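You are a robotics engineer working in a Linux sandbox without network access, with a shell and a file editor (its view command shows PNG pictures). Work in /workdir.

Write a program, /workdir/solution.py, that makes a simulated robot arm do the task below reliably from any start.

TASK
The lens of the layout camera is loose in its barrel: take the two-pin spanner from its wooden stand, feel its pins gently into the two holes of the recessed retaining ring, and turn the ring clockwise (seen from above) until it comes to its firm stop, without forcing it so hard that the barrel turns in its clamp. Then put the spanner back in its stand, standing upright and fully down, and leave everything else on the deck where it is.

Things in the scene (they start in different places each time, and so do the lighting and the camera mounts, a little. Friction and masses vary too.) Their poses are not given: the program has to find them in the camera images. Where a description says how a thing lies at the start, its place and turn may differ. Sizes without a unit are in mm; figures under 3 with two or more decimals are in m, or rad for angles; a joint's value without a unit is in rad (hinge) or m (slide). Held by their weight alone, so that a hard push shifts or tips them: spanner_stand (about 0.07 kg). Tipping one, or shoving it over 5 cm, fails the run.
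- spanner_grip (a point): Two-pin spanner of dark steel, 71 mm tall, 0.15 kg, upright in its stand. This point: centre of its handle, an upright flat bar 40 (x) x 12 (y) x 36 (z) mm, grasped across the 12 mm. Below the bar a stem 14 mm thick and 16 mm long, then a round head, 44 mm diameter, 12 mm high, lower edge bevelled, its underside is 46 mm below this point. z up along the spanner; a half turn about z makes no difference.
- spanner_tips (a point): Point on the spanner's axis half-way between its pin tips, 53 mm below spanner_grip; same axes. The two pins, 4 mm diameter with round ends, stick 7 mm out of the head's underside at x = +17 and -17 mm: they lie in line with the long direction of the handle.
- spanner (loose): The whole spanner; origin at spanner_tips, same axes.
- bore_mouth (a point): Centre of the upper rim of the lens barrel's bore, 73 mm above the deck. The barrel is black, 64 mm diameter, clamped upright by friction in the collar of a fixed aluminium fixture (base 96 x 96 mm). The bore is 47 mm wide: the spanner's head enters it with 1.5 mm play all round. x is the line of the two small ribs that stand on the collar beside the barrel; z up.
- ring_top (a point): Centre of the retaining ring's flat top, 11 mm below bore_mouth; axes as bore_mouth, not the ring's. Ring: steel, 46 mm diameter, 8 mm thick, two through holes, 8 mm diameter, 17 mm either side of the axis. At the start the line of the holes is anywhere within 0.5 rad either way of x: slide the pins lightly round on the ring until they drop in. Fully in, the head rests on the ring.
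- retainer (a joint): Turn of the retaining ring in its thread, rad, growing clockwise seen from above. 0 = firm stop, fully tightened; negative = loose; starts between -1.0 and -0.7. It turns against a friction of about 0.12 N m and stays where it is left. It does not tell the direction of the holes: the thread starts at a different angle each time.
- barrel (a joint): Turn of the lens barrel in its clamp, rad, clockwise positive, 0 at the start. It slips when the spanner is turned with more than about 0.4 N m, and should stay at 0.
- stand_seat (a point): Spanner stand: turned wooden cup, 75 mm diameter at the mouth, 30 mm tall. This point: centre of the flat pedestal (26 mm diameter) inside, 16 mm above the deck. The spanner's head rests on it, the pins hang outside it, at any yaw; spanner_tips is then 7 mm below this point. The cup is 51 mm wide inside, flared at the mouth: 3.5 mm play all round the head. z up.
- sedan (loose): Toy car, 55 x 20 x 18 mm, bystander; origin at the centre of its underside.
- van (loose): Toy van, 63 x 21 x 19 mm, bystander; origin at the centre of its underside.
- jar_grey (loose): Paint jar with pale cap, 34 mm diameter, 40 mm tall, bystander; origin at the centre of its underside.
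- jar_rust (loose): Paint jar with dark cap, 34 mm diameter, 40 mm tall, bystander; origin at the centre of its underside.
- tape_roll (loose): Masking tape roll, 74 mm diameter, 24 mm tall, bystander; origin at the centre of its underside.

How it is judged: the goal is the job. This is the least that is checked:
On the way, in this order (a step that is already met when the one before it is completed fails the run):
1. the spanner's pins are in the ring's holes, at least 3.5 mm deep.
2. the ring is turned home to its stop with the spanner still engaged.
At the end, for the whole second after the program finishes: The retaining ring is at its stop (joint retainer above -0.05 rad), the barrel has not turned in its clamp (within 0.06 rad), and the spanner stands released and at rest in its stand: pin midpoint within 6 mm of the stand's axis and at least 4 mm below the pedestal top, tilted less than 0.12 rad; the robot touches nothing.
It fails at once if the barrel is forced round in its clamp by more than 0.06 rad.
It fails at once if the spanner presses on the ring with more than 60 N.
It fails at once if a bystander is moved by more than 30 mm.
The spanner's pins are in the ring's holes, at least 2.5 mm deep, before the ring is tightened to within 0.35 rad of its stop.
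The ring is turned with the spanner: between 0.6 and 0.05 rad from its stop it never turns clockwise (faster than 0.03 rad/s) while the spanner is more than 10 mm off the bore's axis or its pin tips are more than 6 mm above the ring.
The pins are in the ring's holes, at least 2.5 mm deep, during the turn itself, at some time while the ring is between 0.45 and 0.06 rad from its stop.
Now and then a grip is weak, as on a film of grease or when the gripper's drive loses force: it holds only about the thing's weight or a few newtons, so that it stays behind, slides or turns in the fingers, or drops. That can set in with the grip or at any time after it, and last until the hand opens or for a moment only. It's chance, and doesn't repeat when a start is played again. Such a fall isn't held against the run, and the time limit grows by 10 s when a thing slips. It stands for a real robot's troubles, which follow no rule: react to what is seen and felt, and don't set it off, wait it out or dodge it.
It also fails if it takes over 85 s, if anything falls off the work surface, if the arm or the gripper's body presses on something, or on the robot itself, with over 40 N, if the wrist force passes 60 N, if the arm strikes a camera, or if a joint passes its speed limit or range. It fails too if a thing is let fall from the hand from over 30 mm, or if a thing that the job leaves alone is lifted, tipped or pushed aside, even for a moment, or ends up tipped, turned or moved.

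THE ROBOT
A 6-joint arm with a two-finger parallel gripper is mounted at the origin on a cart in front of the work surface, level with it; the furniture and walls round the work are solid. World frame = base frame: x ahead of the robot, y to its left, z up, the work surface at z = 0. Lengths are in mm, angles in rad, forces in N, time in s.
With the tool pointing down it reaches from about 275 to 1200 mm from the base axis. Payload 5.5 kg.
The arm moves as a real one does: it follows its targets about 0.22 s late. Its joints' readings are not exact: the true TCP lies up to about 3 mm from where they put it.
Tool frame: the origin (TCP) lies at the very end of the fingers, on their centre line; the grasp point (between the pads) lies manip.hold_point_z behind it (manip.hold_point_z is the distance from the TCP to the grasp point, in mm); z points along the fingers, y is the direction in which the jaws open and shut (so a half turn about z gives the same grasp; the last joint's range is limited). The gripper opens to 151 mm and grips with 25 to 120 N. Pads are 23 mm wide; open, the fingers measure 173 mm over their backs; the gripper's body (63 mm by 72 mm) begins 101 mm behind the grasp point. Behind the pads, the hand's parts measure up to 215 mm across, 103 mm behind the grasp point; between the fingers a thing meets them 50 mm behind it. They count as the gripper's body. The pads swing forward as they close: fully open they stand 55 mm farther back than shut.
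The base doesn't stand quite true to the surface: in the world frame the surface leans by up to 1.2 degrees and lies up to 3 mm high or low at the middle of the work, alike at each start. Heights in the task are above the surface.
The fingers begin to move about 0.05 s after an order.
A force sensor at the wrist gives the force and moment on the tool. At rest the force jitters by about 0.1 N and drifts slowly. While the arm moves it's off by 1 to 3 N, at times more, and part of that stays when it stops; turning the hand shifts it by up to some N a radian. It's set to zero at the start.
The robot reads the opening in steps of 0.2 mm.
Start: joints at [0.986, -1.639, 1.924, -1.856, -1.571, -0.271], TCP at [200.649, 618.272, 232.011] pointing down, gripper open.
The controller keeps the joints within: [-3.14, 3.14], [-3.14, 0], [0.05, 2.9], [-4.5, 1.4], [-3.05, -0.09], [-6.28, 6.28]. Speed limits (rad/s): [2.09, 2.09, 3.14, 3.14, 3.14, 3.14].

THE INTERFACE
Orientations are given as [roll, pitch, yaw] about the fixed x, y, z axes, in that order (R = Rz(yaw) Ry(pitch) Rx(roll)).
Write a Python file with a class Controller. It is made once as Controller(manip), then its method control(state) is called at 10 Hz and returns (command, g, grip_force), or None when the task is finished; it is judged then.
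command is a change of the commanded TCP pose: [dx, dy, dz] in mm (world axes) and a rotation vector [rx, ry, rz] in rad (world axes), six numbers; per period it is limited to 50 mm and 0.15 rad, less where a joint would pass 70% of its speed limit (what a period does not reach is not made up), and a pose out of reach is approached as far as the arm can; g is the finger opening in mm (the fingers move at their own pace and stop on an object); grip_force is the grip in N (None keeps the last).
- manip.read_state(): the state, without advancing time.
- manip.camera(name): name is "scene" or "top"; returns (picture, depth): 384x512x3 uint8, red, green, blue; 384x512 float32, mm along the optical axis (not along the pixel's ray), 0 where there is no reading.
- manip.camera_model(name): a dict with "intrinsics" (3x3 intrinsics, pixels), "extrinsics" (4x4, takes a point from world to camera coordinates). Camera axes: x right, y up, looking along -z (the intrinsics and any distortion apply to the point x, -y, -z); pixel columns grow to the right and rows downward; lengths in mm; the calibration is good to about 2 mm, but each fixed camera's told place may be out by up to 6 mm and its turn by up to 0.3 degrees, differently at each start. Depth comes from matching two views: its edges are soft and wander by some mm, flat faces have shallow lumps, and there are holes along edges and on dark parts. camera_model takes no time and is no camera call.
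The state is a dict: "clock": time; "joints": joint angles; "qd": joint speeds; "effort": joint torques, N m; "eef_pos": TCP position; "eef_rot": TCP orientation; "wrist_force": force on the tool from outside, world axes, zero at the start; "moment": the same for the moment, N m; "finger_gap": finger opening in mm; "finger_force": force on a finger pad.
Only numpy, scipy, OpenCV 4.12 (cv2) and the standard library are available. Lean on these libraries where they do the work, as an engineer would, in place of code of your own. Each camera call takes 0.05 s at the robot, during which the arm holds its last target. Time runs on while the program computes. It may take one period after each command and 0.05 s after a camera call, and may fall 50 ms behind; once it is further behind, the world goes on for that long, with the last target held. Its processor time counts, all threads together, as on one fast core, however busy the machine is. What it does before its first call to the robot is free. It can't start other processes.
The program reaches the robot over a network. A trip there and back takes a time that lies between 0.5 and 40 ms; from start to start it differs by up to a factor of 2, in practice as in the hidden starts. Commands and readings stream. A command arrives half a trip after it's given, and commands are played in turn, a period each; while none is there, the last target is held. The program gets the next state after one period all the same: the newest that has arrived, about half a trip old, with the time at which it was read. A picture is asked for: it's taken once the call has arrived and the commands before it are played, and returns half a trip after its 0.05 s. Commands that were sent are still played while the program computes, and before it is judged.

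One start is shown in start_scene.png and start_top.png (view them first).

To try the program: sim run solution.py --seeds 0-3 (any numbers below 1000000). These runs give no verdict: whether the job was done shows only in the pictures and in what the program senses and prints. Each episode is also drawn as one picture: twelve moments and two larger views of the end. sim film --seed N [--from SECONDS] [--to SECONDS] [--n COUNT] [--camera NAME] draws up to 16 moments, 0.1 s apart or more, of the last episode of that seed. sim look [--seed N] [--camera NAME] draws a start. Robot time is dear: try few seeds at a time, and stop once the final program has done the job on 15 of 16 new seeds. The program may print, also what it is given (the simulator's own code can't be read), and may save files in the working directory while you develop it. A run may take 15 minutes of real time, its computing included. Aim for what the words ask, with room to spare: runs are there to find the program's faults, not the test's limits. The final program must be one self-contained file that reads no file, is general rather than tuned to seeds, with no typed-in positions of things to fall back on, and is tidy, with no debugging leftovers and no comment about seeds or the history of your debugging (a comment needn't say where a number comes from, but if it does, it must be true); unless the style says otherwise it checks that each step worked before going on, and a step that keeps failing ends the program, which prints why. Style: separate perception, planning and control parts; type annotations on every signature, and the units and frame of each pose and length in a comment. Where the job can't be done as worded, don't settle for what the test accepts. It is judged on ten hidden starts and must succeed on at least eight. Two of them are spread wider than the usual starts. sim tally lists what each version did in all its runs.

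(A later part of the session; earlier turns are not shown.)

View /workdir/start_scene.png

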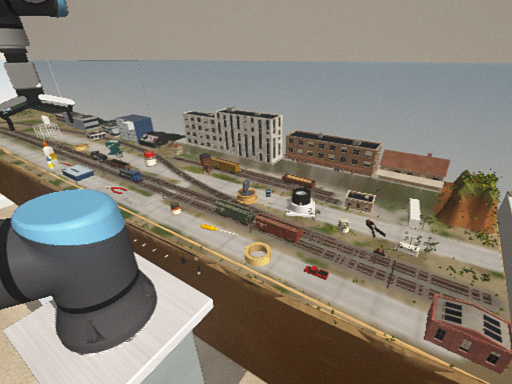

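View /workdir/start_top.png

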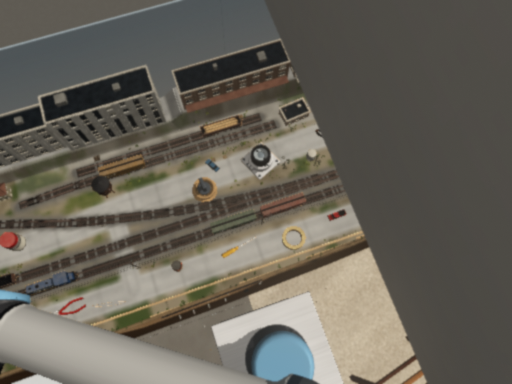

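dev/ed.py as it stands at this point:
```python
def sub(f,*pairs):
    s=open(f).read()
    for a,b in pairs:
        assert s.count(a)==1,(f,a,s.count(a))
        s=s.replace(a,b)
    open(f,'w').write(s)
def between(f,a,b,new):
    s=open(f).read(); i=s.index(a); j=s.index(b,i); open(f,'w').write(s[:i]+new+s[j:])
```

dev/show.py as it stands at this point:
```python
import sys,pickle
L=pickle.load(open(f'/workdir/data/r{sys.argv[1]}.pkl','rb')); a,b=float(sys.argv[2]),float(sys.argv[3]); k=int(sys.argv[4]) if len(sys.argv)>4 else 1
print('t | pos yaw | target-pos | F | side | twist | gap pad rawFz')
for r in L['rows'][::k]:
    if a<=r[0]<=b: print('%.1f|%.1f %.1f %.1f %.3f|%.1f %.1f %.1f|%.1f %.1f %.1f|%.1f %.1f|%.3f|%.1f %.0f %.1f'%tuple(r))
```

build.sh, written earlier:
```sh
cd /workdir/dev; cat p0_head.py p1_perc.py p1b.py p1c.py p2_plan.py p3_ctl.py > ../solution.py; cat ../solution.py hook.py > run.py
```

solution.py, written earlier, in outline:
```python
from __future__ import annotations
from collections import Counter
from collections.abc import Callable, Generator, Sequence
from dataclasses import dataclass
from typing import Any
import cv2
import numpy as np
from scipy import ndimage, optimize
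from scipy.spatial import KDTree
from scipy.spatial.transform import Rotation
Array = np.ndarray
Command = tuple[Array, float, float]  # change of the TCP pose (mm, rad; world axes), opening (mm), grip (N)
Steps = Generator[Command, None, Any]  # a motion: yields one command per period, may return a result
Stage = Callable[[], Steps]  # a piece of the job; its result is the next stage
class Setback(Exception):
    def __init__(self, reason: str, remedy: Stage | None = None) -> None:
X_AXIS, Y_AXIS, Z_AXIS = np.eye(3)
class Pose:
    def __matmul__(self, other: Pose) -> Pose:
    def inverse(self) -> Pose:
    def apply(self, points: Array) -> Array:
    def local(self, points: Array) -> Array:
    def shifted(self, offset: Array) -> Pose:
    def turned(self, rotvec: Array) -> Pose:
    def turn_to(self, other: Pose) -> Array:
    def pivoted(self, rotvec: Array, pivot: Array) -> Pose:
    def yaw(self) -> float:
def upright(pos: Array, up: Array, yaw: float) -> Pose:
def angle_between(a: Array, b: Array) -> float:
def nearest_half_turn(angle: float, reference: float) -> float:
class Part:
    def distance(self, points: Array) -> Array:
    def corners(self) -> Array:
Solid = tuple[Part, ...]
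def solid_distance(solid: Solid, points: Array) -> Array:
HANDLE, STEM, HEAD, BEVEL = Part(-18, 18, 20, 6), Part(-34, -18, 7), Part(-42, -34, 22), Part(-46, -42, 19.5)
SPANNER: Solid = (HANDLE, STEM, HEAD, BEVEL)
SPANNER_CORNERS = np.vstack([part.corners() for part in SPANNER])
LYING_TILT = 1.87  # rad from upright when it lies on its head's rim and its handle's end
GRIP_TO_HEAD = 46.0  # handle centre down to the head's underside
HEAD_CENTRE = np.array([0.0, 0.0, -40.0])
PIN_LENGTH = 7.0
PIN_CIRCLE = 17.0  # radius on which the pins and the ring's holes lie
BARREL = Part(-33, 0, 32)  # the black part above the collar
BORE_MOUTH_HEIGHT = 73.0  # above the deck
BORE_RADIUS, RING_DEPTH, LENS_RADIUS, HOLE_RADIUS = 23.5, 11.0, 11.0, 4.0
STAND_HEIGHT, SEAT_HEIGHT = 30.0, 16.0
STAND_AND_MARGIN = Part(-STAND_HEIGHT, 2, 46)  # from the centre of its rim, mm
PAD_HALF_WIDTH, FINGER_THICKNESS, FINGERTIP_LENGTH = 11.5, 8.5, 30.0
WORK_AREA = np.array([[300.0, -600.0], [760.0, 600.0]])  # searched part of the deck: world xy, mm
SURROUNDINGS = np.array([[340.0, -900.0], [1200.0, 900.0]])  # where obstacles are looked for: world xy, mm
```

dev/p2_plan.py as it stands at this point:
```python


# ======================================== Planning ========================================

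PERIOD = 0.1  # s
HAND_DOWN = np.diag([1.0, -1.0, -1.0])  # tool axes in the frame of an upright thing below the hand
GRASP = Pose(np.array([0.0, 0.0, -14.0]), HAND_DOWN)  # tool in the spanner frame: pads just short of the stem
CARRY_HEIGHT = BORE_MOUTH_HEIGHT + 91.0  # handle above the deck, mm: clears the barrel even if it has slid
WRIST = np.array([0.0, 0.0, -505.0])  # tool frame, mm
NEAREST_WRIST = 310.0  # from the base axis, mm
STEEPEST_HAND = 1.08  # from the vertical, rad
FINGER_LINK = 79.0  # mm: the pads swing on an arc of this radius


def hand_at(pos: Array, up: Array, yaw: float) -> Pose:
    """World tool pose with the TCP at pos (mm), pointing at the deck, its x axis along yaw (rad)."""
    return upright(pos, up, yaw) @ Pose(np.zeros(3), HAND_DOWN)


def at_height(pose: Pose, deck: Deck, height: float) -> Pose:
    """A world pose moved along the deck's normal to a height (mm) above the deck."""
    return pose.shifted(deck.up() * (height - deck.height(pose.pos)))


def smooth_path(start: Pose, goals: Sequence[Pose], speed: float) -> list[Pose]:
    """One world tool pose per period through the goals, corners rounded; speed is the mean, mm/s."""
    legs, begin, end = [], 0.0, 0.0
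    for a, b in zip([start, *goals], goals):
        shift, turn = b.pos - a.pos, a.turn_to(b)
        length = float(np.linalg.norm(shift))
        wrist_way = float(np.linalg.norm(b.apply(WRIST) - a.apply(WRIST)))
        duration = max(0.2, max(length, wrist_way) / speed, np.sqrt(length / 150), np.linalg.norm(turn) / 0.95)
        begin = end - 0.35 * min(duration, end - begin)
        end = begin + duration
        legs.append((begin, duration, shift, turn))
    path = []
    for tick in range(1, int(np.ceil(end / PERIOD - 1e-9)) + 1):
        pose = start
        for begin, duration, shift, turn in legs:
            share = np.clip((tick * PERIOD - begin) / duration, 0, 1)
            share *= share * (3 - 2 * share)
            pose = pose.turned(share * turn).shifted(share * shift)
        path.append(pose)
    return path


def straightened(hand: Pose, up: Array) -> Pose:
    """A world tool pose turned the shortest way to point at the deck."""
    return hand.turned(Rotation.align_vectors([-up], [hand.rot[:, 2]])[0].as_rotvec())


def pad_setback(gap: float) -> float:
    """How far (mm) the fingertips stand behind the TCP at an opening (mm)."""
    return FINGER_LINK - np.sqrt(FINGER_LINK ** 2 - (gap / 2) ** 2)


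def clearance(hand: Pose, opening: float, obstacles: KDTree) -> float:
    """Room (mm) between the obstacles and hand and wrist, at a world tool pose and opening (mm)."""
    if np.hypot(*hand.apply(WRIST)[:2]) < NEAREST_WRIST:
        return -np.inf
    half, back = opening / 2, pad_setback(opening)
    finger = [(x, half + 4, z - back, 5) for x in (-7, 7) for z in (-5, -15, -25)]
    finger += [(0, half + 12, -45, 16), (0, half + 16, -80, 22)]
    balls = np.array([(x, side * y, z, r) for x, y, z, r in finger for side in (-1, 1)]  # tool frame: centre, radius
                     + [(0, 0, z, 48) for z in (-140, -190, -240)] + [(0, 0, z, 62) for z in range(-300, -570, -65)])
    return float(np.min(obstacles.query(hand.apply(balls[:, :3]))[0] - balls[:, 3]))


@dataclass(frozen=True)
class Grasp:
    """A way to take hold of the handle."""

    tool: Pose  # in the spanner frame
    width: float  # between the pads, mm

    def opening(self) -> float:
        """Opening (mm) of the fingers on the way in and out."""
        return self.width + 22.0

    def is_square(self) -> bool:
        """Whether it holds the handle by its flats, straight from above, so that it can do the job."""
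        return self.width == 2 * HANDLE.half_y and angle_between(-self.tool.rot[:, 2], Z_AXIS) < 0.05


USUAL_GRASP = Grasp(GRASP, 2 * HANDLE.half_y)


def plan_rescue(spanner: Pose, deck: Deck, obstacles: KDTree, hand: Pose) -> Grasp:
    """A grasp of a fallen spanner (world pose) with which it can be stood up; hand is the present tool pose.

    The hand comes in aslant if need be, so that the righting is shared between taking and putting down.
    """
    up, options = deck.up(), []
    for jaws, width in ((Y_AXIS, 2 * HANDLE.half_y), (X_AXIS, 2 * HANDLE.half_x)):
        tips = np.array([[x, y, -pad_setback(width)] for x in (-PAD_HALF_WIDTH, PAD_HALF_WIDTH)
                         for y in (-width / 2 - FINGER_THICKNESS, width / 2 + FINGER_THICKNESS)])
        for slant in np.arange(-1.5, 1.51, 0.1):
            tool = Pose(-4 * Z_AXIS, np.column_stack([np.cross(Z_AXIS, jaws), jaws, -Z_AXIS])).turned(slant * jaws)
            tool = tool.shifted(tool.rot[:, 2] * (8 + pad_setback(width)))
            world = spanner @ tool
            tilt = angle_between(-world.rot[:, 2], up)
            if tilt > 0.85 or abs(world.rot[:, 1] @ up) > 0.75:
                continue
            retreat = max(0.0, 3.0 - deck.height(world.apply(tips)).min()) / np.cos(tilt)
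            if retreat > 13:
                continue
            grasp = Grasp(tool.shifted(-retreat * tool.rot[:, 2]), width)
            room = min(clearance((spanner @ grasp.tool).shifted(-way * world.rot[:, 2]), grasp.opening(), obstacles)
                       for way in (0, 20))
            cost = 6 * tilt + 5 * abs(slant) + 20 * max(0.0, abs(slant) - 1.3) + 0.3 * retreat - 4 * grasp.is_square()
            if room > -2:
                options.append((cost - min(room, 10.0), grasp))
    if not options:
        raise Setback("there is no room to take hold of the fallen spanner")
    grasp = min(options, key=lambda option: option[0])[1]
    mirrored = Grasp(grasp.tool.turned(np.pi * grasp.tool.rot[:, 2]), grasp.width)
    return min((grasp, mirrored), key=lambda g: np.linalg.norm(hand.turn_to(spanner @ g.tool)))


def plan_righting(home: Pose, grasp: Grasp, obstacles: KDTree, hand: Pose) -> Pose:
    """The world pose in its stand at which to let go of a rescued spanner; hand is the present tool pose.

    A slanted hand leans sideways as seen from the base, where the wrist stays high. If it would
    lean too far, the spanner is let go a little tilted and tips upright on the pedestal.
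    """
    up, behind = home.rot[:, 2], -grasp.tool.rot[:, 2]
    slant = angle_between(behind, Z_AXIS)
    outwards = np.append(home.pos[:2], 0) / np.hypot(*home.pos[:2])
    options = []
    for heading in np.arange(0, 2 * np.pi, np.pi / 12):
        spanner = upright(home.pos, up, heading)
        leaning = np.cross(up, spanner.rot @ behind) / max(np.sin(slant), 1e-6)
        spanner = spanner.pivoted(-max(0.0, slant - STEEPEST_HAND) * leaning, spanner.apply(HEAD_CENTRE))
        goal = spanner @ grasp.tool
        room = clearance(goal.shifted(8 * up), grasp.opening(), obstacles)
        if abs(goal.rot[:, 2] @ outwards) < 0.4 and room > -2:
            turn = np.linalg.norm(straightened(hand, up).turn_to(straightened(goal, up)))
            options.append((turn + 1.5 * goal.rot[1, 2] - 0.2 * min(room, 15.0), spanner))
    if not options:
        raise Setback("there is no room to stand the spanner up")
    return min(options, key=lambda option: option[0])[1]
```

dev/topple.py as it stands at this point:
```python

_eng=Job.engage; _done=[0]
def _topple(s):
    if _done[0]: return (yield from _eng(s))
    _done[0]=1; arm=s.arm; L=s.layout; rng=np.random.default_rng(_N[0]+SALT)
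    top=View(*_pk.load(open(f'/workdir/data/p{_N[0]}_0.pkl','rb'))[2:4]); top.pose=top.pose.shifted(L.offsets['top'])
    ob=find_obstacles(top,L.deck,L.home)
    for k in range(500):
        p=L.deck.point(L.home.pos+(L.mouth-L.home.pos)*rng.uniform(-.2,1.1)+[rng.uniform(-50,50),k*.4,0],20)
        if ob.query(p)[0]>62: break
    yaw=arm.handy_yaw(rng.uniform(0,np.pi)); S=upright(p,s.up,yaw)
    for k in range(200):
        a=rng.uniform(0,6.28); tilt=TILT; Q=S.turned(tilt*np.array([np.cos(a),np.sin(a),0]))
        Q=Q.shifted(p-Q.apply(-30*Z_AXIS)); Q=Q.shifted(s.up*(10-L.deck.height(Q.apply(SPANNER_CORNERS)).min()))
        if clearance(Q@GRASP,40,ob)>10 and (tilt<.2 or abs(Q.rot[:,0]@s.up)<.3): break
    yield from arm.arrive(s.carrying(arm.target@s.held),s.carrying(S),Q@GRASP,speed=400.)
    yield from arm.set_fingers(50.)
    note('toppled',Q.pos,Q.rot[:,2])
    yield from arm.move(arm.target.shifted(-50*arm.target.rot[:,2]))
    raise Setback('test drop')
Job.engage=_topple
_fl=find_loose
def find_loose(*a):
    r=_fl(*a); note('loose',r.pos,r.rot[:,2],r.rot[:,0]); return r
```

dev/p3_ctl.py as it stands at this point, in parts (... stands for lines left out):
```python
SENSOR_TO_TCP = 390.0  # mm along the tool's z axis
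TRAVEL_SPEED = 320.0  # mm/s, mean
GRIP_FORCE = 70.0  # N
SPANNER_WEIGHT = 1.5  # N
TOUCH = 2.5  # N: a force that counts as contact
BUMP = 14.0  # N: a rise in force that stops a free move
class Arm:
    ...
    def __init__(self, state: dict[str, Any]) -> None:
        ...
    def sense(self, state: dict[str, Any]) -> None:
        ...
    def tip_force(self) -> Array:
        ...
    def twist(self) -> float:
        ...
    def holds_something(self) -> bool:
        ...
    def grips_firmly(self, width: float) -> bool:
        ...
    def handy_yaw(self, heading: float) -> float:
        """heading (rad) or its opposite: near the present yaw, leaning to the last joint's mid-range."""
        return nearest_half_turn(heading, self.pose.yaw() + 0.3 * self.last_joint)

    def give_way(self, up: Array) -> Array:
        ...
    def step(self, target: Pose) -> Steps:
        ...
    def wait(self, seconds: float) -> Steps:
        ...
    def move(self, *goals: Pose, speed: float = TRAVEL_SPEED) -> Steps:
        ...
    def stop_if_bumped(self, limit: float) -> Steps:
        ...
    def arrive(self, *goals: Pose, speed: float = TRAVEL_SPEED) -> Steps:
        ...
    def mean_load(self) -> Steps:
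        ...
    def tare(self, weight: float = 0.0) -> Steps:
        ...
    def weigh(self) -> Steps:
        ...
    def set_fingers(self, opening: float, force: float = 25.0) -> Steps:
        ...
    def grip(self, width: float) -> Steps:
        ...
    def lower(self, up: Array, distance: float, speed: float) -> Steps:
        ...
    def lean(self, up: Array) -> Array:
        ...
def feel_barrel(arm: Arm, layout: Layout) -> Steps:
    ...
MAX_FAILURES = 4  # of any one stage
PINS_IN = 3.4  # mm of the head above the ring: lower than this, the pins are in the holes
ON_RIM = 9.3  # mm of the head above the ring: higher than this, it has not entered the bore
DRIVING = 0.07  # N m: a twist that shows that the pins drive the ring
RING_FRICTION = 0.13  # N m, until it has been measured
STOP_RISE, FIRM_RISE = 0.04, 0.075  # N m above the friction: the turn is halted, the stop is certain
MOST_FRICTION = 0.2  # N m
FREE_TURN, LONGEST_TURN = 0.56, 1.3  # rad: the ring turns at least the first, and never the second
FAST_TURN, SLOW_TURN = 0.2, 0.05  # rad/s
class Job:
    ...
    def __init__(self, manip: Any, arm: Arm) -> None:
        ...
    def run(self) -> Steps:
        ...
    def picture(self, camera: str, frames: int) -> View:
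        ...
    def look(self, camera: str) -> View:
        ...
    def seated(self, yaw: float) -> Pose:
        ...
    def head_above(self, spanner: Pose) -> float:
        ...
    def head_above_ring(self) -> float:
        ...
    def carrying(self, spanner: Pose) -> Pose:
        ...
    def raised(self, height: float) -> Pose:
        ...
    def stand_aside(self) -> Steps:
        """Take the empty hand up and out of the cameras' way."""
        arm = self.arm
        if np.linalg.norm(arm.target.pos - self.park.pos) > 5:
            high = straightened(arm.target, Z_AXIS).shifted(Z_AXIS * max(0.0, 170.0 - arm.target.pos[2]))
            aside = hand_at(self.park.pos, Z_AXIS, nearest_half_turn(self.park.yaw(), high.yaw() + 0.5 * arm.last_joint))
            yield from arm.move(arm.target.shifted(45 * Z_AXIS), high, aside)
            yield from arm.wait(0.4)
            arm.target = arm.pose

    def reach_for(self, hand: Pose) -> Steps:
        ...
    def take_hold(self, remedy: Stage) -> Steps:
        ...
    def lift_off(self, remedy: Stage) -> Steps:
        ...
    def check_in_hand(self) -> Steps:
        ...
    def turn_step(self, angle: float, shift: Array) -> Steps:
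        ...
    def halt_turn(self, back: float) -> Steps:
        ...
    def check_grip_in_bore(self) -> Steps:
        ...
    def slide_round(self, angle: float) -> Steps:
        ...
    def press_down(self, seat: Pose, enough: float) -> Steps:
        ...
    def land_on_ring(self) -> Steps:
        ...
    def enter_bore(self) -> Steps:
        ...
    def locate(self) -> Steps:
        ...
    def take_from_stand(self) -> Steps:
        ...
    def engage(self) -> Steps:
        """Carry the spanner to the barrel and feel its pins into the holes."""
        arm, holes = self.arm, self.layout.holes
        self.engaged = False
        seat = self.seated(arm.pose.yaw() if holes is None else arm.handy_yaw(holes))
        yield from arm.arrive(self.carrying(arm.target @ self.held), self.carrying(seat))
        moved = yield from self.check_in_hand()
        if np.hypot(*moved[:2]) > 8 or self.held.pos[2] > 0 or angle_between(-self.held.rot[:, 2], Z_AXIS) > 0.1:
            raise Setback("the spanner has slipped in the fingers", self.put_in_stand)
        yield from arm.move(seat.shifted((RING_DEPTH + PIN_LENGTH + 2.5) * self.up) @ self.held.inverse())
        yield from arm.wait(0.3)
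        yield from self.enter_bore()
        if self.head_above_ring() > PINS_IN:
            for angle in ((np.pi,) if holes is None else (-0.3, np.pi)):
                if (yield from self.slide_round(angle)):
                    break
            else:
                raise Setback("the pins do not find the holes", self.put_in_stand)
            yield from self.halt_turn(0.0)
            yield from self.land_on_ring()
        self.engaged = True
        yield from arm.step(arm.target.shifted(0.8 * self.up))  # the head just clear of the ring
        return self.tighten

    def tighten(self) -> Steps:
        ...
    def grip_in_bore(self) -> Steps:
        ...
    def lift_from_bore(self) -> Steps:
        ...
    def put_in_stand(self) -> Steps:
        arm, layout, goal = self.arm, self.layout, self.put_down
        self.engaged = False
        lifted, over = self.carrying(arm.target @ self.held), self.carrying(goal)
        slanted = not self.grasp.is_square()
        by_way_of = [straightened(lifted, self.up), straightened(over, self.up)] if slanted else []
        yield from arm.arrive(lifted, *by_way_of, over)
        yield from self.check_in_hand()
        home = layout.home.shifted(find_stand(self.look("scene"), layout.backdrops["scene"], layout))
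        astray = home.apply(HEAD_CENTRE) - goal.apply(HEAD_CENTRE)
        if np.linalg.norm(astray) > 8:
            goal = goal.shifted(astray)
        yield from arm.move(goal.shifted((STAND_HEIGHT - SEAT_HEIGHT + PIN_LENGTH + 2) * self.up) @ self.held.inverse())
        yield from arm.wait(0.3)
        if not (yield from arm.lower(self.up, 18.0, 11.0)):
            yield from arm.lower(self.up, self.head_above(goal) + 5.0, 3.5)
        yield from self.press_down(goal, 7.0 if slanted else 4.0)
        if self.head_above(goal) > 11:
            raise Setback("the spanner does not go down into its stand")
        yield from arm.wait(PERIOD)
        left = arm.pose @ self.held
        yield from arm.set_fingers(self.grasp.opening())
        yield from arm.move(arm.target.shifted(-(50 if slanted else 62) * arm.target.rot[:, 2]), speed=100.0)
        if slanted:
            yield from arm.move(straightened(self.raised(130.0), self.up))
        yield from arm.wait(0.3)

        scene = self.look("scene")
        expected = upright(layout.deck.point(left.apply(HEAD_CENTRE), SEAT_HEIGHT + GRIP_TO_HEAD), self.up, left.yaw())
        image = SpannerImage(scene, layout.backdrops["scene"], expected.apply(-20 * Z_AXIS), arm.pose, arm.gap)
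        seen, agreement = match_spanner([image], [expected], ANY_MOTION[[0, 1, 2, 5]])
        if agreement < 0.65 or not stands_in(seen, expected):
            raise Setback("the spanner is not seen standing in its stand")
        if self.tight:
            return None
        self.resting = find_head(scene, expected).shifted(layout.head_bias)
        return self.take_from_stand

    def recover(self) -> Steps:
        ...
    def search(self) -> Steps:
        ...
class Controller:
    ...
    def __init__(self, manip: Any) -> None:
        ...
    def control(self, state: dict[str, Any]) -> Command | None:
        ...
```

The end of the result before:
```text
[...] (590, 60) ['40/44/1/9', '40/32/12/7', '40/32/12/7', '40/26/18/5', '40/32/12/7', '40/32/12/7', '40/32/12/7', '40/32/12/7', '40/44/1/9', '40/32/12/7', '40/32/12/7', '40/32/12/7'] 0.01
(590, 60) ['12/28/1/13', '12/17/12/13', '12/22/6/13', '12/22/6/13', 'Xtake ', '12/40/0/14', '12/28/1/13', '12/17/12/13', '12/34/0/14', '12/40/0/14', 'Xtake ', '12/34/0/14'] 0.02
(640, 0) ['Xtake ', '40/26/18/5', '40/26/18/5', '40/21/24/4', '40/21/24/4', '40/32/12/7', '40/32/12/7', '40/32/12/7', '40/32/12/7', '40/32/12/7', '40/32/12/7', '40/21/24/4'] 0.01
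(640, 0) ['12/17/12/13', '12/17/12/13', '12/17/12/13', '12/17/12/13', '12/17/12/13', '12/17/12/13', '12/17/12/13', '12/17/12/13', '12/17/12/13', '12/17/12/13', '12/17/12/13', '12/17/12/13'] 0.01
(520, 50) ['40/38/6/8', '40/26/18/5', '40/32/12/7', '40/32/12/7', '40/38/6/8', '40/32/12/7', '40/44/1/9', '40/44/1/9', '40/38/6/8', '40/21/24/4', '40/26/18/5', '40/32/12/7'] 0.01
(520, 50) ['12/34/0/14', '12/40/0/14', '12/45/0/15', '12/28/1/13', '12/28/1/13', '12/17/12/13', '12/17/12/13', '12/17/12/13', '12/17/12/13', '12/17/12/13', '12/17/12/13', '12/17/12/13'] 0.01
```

```bash
cd /workdir/dev; python3 - <<'E'
from ed import *
sub('p2_plan.py',("""            if room > -2:
                options.append((cost - min(room, 10.0), grasp))""","""            if room > -9:  # the soft depth readings make every obstacle some mm too large
                options.append((cost - 0.4 * min(room, 10.0) - min(room, 0.0), grasp))"""))
sub('topple.py',("yaw=arm.handy_yaw(rng.uniform(0,np.pi))","yaw=arm.handy_yaw(rng.uniform(-.4,.4))"),("abs(Q.rot[:,0]@s.up)<.3","abs(Q.rot[:,0]@s.up)<.15"),("ob.query(p)[0]>62","ob.query(p)[0]>70"))
E
sh build.sh 1 1.15; cd ..;  sim run dev/run_topple.py --seeds 2-3
```

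```text
seed 2: ran (72.07 s, 1.27 s of it while the program computed)
  peaks (forces smoothed over 0.04 s; joint_speed as a share of its limit): {'wrist_N': 15.59, 'joint_speed': 0.59}
  printed:
    log 121164
    15.7 locate [ 590.48 -259.47   72.24] {'top': array([-3.3 , -0.28, -2.91]), 'scene': array([ 3.41, -3.2 ,  2.05])} [625.31 224.75  66.68] 2.461
    21.4 weight 1.926
    21.4 take_from_stand [625.31 224.75  66.68]
    25.3 toppled [655.01 -58.03  49.7 ] [0.09 0.9  0.42]
    25.9 !! test drop
    Setback: test drop.
    30.4 stand [0. 0. 0.]
         agree 0.98
    30.4 loose [649.38 -83.72  54.31] [-0.01  0.31  0.95] [-1.   -0.01 -0.01]
    30.4 stands_in [ 67.56 315.19  -7.7 ] 0.329
    38.4 weight 2.016
    38.4 search 12 [ -0.     0.   -12.23] [-0.  0. -1.]
         agree 0.73
    42.3 check_in_hand [ 0.07 -0.   -4.16] [-0.    0.   -8.06]
    49.0 enter_bore 0.313
    60.1 tighten 0.951 peak 0.23
    61.1 weight 1.721
         agree 0.79
    64.2 check_in_hand [-1.89 -0.    3.31] [ 0.    0.   -9.72]
    64.2 stand [0. 0. 0.]
         agree 0.96
    70.6 stands_in [-2.5   0.2   1.36] 0.0
    70.6 put_in_stand
    The ring is at its stop and the spanner is back in its stand.
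seed 3: stopped at 85.00 s: out of time (85.0 s, 1.32 s of it while the program computed)
  peaks (forces smoothed over 0.04 s; joint_speed as a share of its limit): {'wrist_N': 11.73, 'joint_speed': 0.51}
  printed:
    log 110099
    16.1 locate [ 602.46 -271.68   72.45] {'top': array([ 2.2 ,  4.18, -6.34]), 'scene': array([ 1.08, -1.95,  0.92])} [578.07 151.52  62.29] 2.936
    21.7 weight 1.754
    21.7 take_from_stand [578.07 151.52  62.29]
    25.5 toppled [619.16 -58.08  47.57] [0.06 0.91 0.41]
    26.1 !! test drop
    Setback: test drop.
    30.5 stand [0. 0. 0.]
         agree 0.99
    30.5 loose [690.39 -22.45  12.89] [ 0.09  0.95 -0.29] [-1.    0.09 -0.02]
    30.5 stands_in [-155.14  180.63    0.84] 1.87
    38.8 weight 4.791
    38.8 search 40 [ 0.   -5.93 -5.64] [ 0.   -0.96 -0.27]
         agree 0.87
    45.2 check_in_hand [-0.   -0.97 -0.29] [ 3.72 -0.   -7.18]
    45.2 stand [0. 0. 0.]
         agree 0.99
    53.2 stands_in [ 1.06  0.   -1.19] 0.0
    53.2 put_in_stand
    58.8 weight 1.628
    58.8 take_from_stand [577.5  149.33  62.16]
         agree 0.93
    61.9 check_in_hand [ 2.9 -0.   1.2] [  0.    0.  -14.6]
    68.7 enter_bore 0.169
    76.8 tighten 0.812 peak 0.249
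    77.8 weight 1.676
         agree 0.95
    80.7 check_in_hand [ 2.66 -0.   -3.25] [  0.     0.   -12.97]
    80.7 stand [ 0. -1. -0.]
seed 2 drawn, picture: /workdir/pics/film_32_2.png
seed 3 drawn, picture: /workdir/pics/film_32_3.png
2 run
```

```bash
cd /workdir/dev; cat run.py - > run_a.py <<'E'

_sv=survey
def survey(top,scene):
    import types
    g=globals(); fh=g['find_holes']; g['find_holes']=lambda *a:(None,0,0,0)
    r=_sv(top,scene); return r
_c1=Controller.control; _st=[0]
def _c2(s,st):
    r=_c1(s,st); j=_J[0]
    if r is not None and j is not None:
        if _st[0]==0 and j.turned>.3: _st[0]=1; note('weaken')
        if _st[0]==1:
            if r[1]>0: _st[0]=2
            else: return r[0],11.9,r[2]
    return r
Controller.control=_c2
E
cat run.py - > run_b.py <<'E'

_ci=Job.check_in_hand; _k=[0]
def _ci2(s):
    r=yield from _ci(s)
    if not _k[0]: _k[0]=1; s.held=s.held.shifted(np.array([3.8,0,0])); 
    return r
Job.check_in_hand=_ci2
_sv=survey
def survey(*a):
    r=_sv(*a); r.holes+=.25; return r
E
cd ..; sim run dev/run_a.py --seeds 16; sim run dev/run_b.py --seeds 17
```

```text
seed 16: stopped at 85.00 s: out of time (85.0 s, 0.3 s of it while the program computed)
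  peaks (forces smoothed over 0.04 s; joint_speed as a share of its limit): {'wrist_N': 12.74, 'joint_speed': 0.5}
  printed:
    log 95219
    13.2 locate [ 591.82 -145.51   73.03] {'top': array([2.29, 4.9 , 2.02]), 'scene': array([-4.62, -2.32,  3.87])} [600.7   26.52  63.22] None
    18.1 weight 1.699
    18.1 take_from_stand [600.7   26.52  63.22]
         agree 0.81
    20.6 check_in_hand [ 1.47 -0.    0.35] [  0.     0.   -14.18]
    26.3 enter_bore 7.85
    41.3 slide_round True 2.86
    45.2 weaken
    45.4 !! the grip has gone weak in the bore
    Setback: the grip has gone weak in the bore.
    47.4 grip_in_bore
    57.7 tighten 1.028 peak 0.221
    58.7 weight 1.561
    67.6 !! the arm does not reach its target
    Setback: the arm does not reach its target.
    73.6 !! the arm does not reach its target
    Setback: the arm does not reach its target.
    79.6 !! the arm does not reach its target
    Setback: the arm does not reach its target.
seed 16 drawn, picture: /workdir/pics/film_33_16.png
1 run
seed 17: ran (57.61 s, 0.44 s of it while the program computed)
  peaks (forces smoothed over 0.04 s; joint_speed as a share of its limit): {'wrist_N': 11.47, 'joint_speed': 0.48}
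  printed:
    log 134469
    14.0 locate [ 606.13 -138.13   73.36] {'top': array([ 6.47, -1.97,  4.8 ]), 'scene': array([ 0.18, -4.78, -0.32])} [613.87 192.34  64.72] 3.22
    19.4 weight 1.897
    19.4 take_from_stand [613.87 192.34  64.72]
         agree 0.90
    22.3 check_in_hand [ 0.69 -0.   -1.54] [  0.     0.   -13.23]
    31.0 enter_bore 7.287
    32.5 slide_round False 7.304
    36.7 slide_round True 2.729
    46.0 tighten 0.798 peak 0.254
    47.0 weight 1.56
         agree 0.80
    49.8 check_in_hand [-2.31  0.    0.64] [  3.8    0.   -13.55]
    49.8 stand [0. 0. 0.]
         agree 0.96
    56.0 stands_in [-2.52  0.98 -0.82] 0.0
    56.0 put_in_stand
    The ring is at its stop and the spanner is back in its stand.
seed 17 drawn, picture: /workdir/pics/film_34_17.png
1 run
```

```bash
cd /workdir/dev; python3 - <<'E'
from ed import *
sub('p3_ctl.py',("""        seat = self.seated(arm.pose.yaw() if holes is None else arm.handy_yaw(holes))
""","""        unwound = arm.pose.yaw() + np.clip(arm.last_joint - 0.5, 0.0, 3.0)  # leaves the last joint room for a search
        seat = self.seated(unwound if holes is None else arm.handy_yaw(holes))
"""),
("self.pose.yaw() + 0.3 * self.last_joint)","self.pose.yaw() + np.clip(0.3 * self.last_joint, -1.4, 1.4))"),
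("high.yaw() + 0.5 * arm.last_joint))","high.yaw() + np.clip(0.5 * arm.last_joint, -1.4, 1.4)))"),
("""        lifted, over = self.carrying(arm.target @ self.held), self.carrying(goal)
        slanted = not self.grasp.is_square()
""","""        slanted = not self.grasp.is_square()
        turn = (arm.target @ self.held).turn_to(goal) @ self.up
        if not slanted and (abs(turn) > 2.4 or abs(arm.last_joint - turn) > 4.5):
            goal = goal.turned(np.pi * self.up)
        lifted, over = self.carrying(arm.target @ self.held), self.carrying(goal)
"""))
E
sh build.sh; cd ..; sim run dev/run.py --seeds 20-25 | grep -v -e agree -e drawn
```

```text
seed 20: ran (71.42 s, 0.92 s of it while the program computed)
  peaks (forces smoothed over 0.04 s; joint_speed as a share of its limit): {'wrist_N': 12.3, 'joint_speed': 0.51}
  printed:
    log 136326
    15.7 locate [ 595.21 -237.35   72.49] {'top': array([ 3.88,  4.61, -1.67]), 'scene': array([ 4.6 ,  4.9 , -5.04])} [588.16 126.34  62.78] None
    21.2 weight 0.59
    21.6 !! the grip does not carry the spanner
    Setback: the grip does not carry the spanner.
    24.4 weight 1.744
    24.4 take_from_stand [588.16 126.34  62.78]
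    27.4 check_in_hand [ 3.03 -0.   -1.55] [  0.     0.   -13.23]
    33.7 enter_bore 5.237
    49.7 slide_round True 2.725
    60.5 tighten 0.853 peak 0.232
    61.5 weight 1.641
    64.3 !! the spanner is not seen in the hand
    Setback: the spanner is not seen in the hand.
    65.1 !! the spanner is not seen in the hand
    66.1 !! the spanner is not seen in the hand
    Setback: the spanner is not seen in the hand.
    67.0 !! the spanner is not seen in the hand
    68.0 !! the spanner is not seen in the hand
    Setback: the spanner is not seen in the hand.
    68.9 !! the spanner is not seen in the hand
    69.9 !! the spanner is not seen in the hand
    Stopped, because this keeps happening: the spanner is not seen in the hand.
seed 21: ran (50.19 s, 0.42 s of it while the program computed)
  peaks (forces smoothed over 0.04 s; joint_speed as a share of its limit): {'wrist_N': 15.41, 'joint_speed': 0.49}
  printed:
    log 99243
    16.9 locate [ 582.77 -154.37   72.77] {'top': array([-1.98, -5.72, -8.79]), 'scene': array([-1.18, -1.37, -6.97])} [580.75  36.72  63.54] 2.252
    21.9 weight 1.596
    21.9 take_from_stand [580.75  36.72  63.54]
    24.6 check_in_hand [ 0.71  0.   -2.4 ] [  0.    0.  -12.8]
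    31.4 enter_bore 0.146
    38.0 tighten 0.733 peak 0.257
    39.0 weight 1.341
    42.2 check_in_hand [ 0.16 -0.    0.39] [  0.     0.   -12.99]
    42.2 stand [0. 0. 0.]
    48.7 stands_in [ 0.05  0.14 -0.77] 0.0
    48.7 put_in_stand
    The ring is at its stop and the spanner is back in its stand.
seed 22: ran (52.6 s, 0.42 s of it while the program computed)
  peaks (forces smoothed over 0.04 s; joint_speed as a share of its limit): {'wrist_N': 12.07, 'joint_speed': 0.49}
  printed:
    log 103410
    14.5 locate [ 620.11 -205.99   73.12] {'top': array([ 4.68,  2.95, -4.24]), 'scene': array([ 5.29, -0.12,  5.44])} [601.93  88.04  63.99] 0.531
    19.8 weight 1.677
    19.8 take_from_stand [601.93  88.04  63.99]
    22.6 check_in_hand [-1.14 -0.   -1.38] [  0.     0.   -13.31]
    29.2 enter_bore 0.444
    41.4 tighten 1.016 peak 0.259
    42.4 weight 1.565
    45.0 check_in_hand [ 2.27 -0.    1.1 ] [  0.     0.   -13.86]
    45.0 stand [0. 0. 0.]
    51.1 stands_in [ 0.77 -1.96 -0.02] 0.0
    51.1 put_in_stand
    The ring is at its stop and the spanner is back in its stand.
seed 23: ran (53.85 s, 0.38 s of it while the program computed)
  peaks (forces smoothed over 0.04 s; joint_speed as a share of its limit): {'wrist_N': 11.49, 'joint_speed': 0.51}
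  printed:
    log 104809
    15.1 locate [ 594.   -222.78   72.6 ] {'top': array([ 1.55,  5.42, -0.27]), 'scene': array([ 2.71,  0.12, -0.24])} [631.62 256.13  65.84] None
    20.8 weight 1.188
    20.8 take_from_stand [631.62 256.13  65.84]
    23.9 check_in_hand [ 0.55 -0.   -2.1 ] [  0.     0.   -12.95]
    29.6 enter_bore 7.77
    32.9 slide_round True 2.866
    42.2 tighten 0.801 peak 0.207
    43.2 weight 1.749
    46.3 check_in_hand [1.84 0.   1.99] [  0.     0.   -13.94]
    46.3 stand [0. 0. 0.]
    52.4 stands_in [ 0.76 -0.2   1.19] 0.0
    52.4 put_in_stand
    The ring is at its stop and the spanner is back in its stand.
seed 24: ran (47.93 s, 0.38 s of it while the program computed)
  peaks (forces smoothed over 0.04 s; joint_speed as a share of its limit): {'wrist_N': 13.63, 'joint_speed': 0.48}
  printed:
    log 114775
    12.4 locate [ 623.71 -214.41   73.14] {'top': array([ 5.76, -8.01,  4.84]), 'scene': array([ 3.01, -4.65,  4.74])} [589.34 250.64  64.18] 2.808
    18.1 weight 1.929
    18.1 take_from_stand [589.34 250.64  64.18]
    21.3 check_in_hand [ 0.96 -0.   -0.6 ] [  0.    0.  -13.7]
    28.0 enter_bore 0.503
    36.0 tighten 0.801 peak 0.213
    37.0 weight 1.687
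    40.0 check_in_hand [-0.03  0.   -2.59] [  0.     0.   -12.41]
    40.0 stand [0. 0. 0.]
    46.5 stands_in [ 0.52 -0.08 -2.95] 0.0
    46.5 put_in_stand
    The ring is at its stop and the spanner is back in its stand.
seed 25: ran (51.66 s, 0.41 s of it while the program computed)
  peaks (forces smoothed over 0.04 s; joint_speed as a share of its limit): {'wrist_N': 11.39, 'joint_speed': 0.51}
  printed:
    log 112839
    13.1 locate [ 599.07 -257.19   72.47] {'top': array([7.07, 1.49, 5.55]), 'scene': array([2.47, 6.4 , 5.41])} [620.72 101.01  63.89] 0.165
    18.6 weight 1.761
    18.6 take_from_stand [620.72 101.01  63.89]
    21.6 check_in_hand [ 1.29 -0.   -0.69] [  0.     0.   -13.66]
    28.3 enter_bore 0.401
    40.1 tighten 0.988 peak 0.271
    41.1 weight 1.52
    43.9 check_in_hand [ 2.24 -0.    0.23] [  0.     0.   -13.77]
    43.9 stand [0. 0. 0.]
    50.2 stands_in [ 2.43  2.72 -1.57] 0.0
    50.2 put_in_stand
    The ring is at its stop and the spanner is back in its stand.
6 run
```

```bash
cd /workdir/dev; cat > t10.py <<'E'
import sys,pickle,time; sys.path.insert(0,'..')
import solution; from solution import *
np.set_printoptions(precision=2,suppress=True,linewidth=200)
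fh=solution.find_holes
def f(*a):
    r=fh(*a); print('   holes',r); return r
solution.find_holes=f
bc=solution.best_cell
def f2(*a):
    r=bc(*a); print('   cell',r); return r
solution.best_cell=f2
row=[]
def crop(v,X,r=30):
    u,w=v.project(X)[:2].round().astype(int); return cv2.resize(v.colour[w-r:w+r,u-r:u+r,::-1].astype(np.uint8),(400,400),interpolation=cv2.INTER_CUBIC)
for n in (104809,136326):
  P=lambda k:pickle.load(open(f'../data/p{n}_{k}.pkl','rb'))
  L=pickle.load(open(f'../data/r{n}.pkl','rb')); top=View(*P(0)[2:4]); lay=survey(top,View(*P(1)[2:4])); row.append(crop(top,lay.mouth))
lay.anchor([a for t,a in L['notes'] if a[0]=='locate'][0][1])
p=P(3); v=View(*p[2:4]); v.pose=v.pose.shifted(lay.offsets['scene']); T=Pose(*p[4:]); S=T@GRASP.inverse()
im=SpannerImage(v,lay.backdrops['scene'],S.apply(-25*Z_AXIS),T,12); print(im.agreement(S),im.steel)
row.append(crop(v,S.pos))
row+=[cv2.resize(np.dstack([np.clip(x,0,255).astype(np.uint8)]*3),(400,400),interpolation=0) for x in ((im.far-np.nan_to_num(im.depth,nan=im.far-127))*2*im.used,(im.far-im.draw(S)[2])*2)]
cv2.imwrite('/tmp/a.png',np.hstack(row))
E
python3 t10.py; python3 show.py 136326 60.5 65 2; python3 show.py 136326 33 36 3; python3 show.py 136326 19.8 21.5
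```

View /tmp/a.png

```text
   cell (array([ 590., -226.]), 12.057353973388672)
   cell (array([ 590., -226.]), 6.999866485595703)
   holes (array([ 590.57, -228.92,   73.3 ]), np.float64(2.4457804001563472), np.float64(0.8399228867517395), np.float64(-0.1300180785408207))
   cell (array([638., 254.]), 19.978580474853516)
   cell (array([ 594., -242.]), 13.287118911743164)
   cell (array([ 594., -242.]), 8.129707336425781)
   holes (array([ 593.3 , -240.93,   74.85]), np.float64(0.45513416587472855), np.float64(0.8004791810950329), np.float64(-0.06627802596298693))
   cell (array([590., 122.]), 19.23513412475586)
0.33783783783783783 19.85722
t | pos yaw | target-pos | F | side | twist | gap pad rawFz
60.6|595.5 -237.5 94.4 2.579|0.0 -0.1 7.0|-0.9 -0.3 -0.6|-0.0 0.0|-0.021|9.0 70 -2.2
60.8|595.4 -237.5 97.2 2.590|0.1 -0.1 4.3|-0.5 -0.0 0.3|-0.1 0.1|-0.013|9.0 70 -1.3
61.0|595.4 -237.6 100.5 2.592|0.1 -0.1 1.0|-1.1 -0.1 0.1|-0.1 0.1|-0.007|9.0 70 -1.5
61.2|595.4 -237.5 101.2 2.592|0.1 -0.1 0.3|-0.7 -0.4 -0.0|0.0 -0.0|-0.005|9.0 70 -1.7
61.4|595.4 -237.5 101.3 2.592|0.1 -0.1 0.2|-0.9 -0.3 -0.1|-0.0 -0.0|-0.017|9.0 70 -1.7
61.6|595.4 -237.5 101.4 2.592|-0.1 -0.2 13.9|-0.7 -0.3 -0.4|-0.0 -0.0|-0.027|9.0 70 -2.0
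61.8|595.1 -237.5 106.3 2.592|-0.4 0.1 33.5|-1.0 -0.4 -0.6|0.0 -0.0|-0.012|9.0 70 -2.2
62.0|595.0 -237.5 124.0 2.593|-0.9 21.0 26.3|-0.9 -0.6 0.3|-0.0 -0.2|-0.020|9.0 70 -1.3
62.2|594.7 -229.5 142.3 2.607|-1.7 59.4 8.2|-1.6 -1.3 -0.0|-0.0 -0.6|-0.024|9.0 70 -1.6
62.4|594.2 -199.5 148.8 2.661|-2.5 91.9 1.9|-0.9 -1.5 0.5|-0.0 -0.6|-0.014|9.0 70 -1.1
62.6|593.5 -148.8 150.3 2.751|-3.4 110.6 0.7|-0.2 -1.7 -0.1|-0.0 -0.3|-0.008|9.0 70 -1.7
62.8|592.6 -85.3 150.7 2.864|-4.0 114.1 0.5|-1.1 -0.7 0.3|-0.0 -0.1|-0.009|9.0 70 -1.3
63.0|591.3 -17.8 150.9 2.985|-3.9 102.1 0.5|-1.9 0.2 -1.0|-0.0 0.1|-0.005|9.0 70 -2.7
63.2|589.6 44.5 151.1 3.096|-3.0 74.5 0.4|-0.5 1.3 0.2|-0.0 0.4|-0.023|9.0 70 -1.4
63.4|587.9 92.5 151.3 -3.101|-1.5 33.4 0.2|-0.7 0.3 -0.5|-0.1 0.6|-0.003|9.0 70 -2.1
63.6|586.7 117.8 151.4 -3.056|-0.3 8.1 0.2|-1.0 0.2 -0.2|-0.1 0.5|-0.006|9.0 70 -1.8
63.8|586.3 124.5 151.4 -3.044|0.1 1.5 0.2|-0.6 -0.4 -0.1|-0.0 0.1|-0.006|9.0 70 -1.7
64.0|586.3 125.7 151.4 -3.042|0.1 0.2 0.1|-0.8 -0.9 -0.2|-0.0 -0.0|-0.006|9.0 70 -1.8
64.2|586.3 126.0 151.4 -3.041|0.2 0.0 0.2|-0.8 -0.8 -0.1|-0.1 -0.0|-0.002|9.0 70 -1.7
64.6|586.3 126.0 151.4 -3.041|0.1 -0.0 0.2|0.0 -0.0 -0.0|0.0 -0.0|-0.000|9.0 70 -1.8
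64.8|586.3 126.0 151.4 -3.041|0.2 -0.0 0.2|-0.0 0.0 -0.0|-0.0 -0.0|0.017|9.0 70 -1.8
65.0|586.3 126.0 151.4 -3.041|0.2 -0.0 0.2|0.1 0.1 0.0|-0.0 0.0|-0.001|9.0 70 -1.8
t | pos yaw | target-pos | F | side | twist | gap pad rawFz
33.1|594.3 -237.2 99.4 0.100|-0.1 0.1 0.1|-0.9 0.6 1.7|-0.9 0.7|0.044|9.0 70 0.1
33.4|594.1 -237.1 99.5 0.100|0.0 -0.0 -0.0|-0.3 0.4 1.4|-0.2 0.3|0.037|9.0 70 -0.3
33.7|594.1 -237.1 99.5 0.100|0.0 -0.0 -0.1|-0.2 0.2 1.8|-0.2 0.3|0.025|9.0 70 0.1
34.0|594.2 -237.1 99.5 0.082|-0.0 0.0 -0.1|-0.5 0.2 3.1|-0.6 0.7|0.082|9.0 71 1.5
34.3|594.3 -237.2 99.8 0.044|-0.4 0.4 -0.2|-2.2 1.0 8.2|-2.4 1.4|0.068|9.0 71 6.6
34.6|594.2 -237.1 100.0 0.017|-0.5 0.4 -0.2|-1.1 0.1 7.3|-1.2 0.4|0.048|9.0 71 5.7
34.9|594.0 -237.0 100.1 -0.038|-0.3 0.3 -0.2|-0.4 -0.4 5.9|-0.4 -0.0|0.033|9.0 71 4.3
35.2|594.0 -236.8 100.2 -0.098|-0.2 0.2 -0.2|-0.3 -0.5 5.3|-0.3 -0.0|0.023|9.0 71 3.7
35.5|594.0 -236.7 100.2 -0.158|-0.1 0.2 -0.2|-0.0 -0.3 4.0|-0.2 -0.0|0.024|9.0 71 2.4
35.8|594.0 -236.7 100.2 -0.218|-0.1 0.2 -0.2|0.1 -0.2 3.7|-0.2 -0.2|0.006|9.0 71 2.1
t | pos yaw | target-pos | F | side | twist | gap pad rawFz
19.9|588.4 126.4 48.8 0.100|-0.0 -0.0 -0.0|-0.2 0.3 0.2|0.0 0.1|-0.008|12.5 0 0.2
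20.0|588.6 126.4 49.0 0.100|-0.1 -0.0 -0.2|-4.5 -0.8 16.8|-4.8 -0.4|0.009|10.2 45 16.8
20.1|589.0 126.4 49.3 0.100|-0.6 0.0 -0.5|-0.5 -0.2 6.4|-0.3 0.1|0.003|9.2 71 6.4
20.2|589.0 126.4 49.3 0.100|-0.7 0.0 2.6|-0.4 -0.2 6.5|-0.4 0.1|0.004|9.2 71 6.5
20.3|588.6 126.4 49.0 0.100|-0.3 -0.0 6.7|-0.3 -0.2 0.4|-0.1 -0.3|-0.012|11.7 10 0.3
20.4|588.3 126.4 49.6 0.100|-0.0 -0.0 6.2|-0.0 -0.5 -0.7|0.1 -0.1|0.005|11.7 6 -0.7
20.5|588.3 126.4 51.6 0.100|0.0 -0.0 4.1|-0.1 0.0 -0.4|-0.1 -0.1|0.000|11.7 5 -0.4
20.6|588.3 126.4 53.7 0.100|-0.0 0.0 2.1|-0.4 -0.3 -0.4|-0.0 -0.1|-0.012|11.7 5 -0.4
20.7|588.3 126.4 54.9 0.100|-0.0 0.0 0.9|-0.2 -0.4 -0.5|-0.0 -0.1|-0.002|11.7 5 -0.5
20.8|588.3 126.3 55.4 0.100|-0.0 0.0 0.4|-0.0 -0.4 -0.6|0.0 -0.2|-0.003|11.7 5 -0.6
20.9|588.3 126.4 55.6 0.100|0.0 0.0 0.2|-0.3 -0.4 -0.6|0.1 -0.2|-0.001|11.7 5 -0.6
21.0|588.3 126.4 55.7 0.100|0.0 0.0 0.1|-0.1 -0.5 -0.6|0.0 -0.2|0.009|11.7 5 -0.6
21.1|588.3 126.3 55.7 0.100|0.0 0.0 0.1|-0.1 -0.4 -0.5|0.1 -0.2|0.003|11.7 5 -0.6
21.2|588.3 126.4 55.7 0.100|0.0 0.0 0.0|-0.1 -0.4 -0.7|0.1 -0.2|-0.017|11.7 5 -0.7
21.3|588.4 126.3 55.8 0.100|-0.1 0.0 -0.1|-0.3 -0.1 -0.4|-0.1 0.1|0.002|13.2 0 -0.4
21.4|588.3 126.4 55.8 0.100|0.0 -0.0 -0.0|-0.3 -0.2 -0.2|-0.0 0.0|-0.013|29.0 0 -0.3
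21.5|588.3 126.4 55.8 0.100|0.0 -0.0 0.0|-0.3 -0.1 -0.2|-0.0 0.1|0.001|34.0 0 -0.2
```

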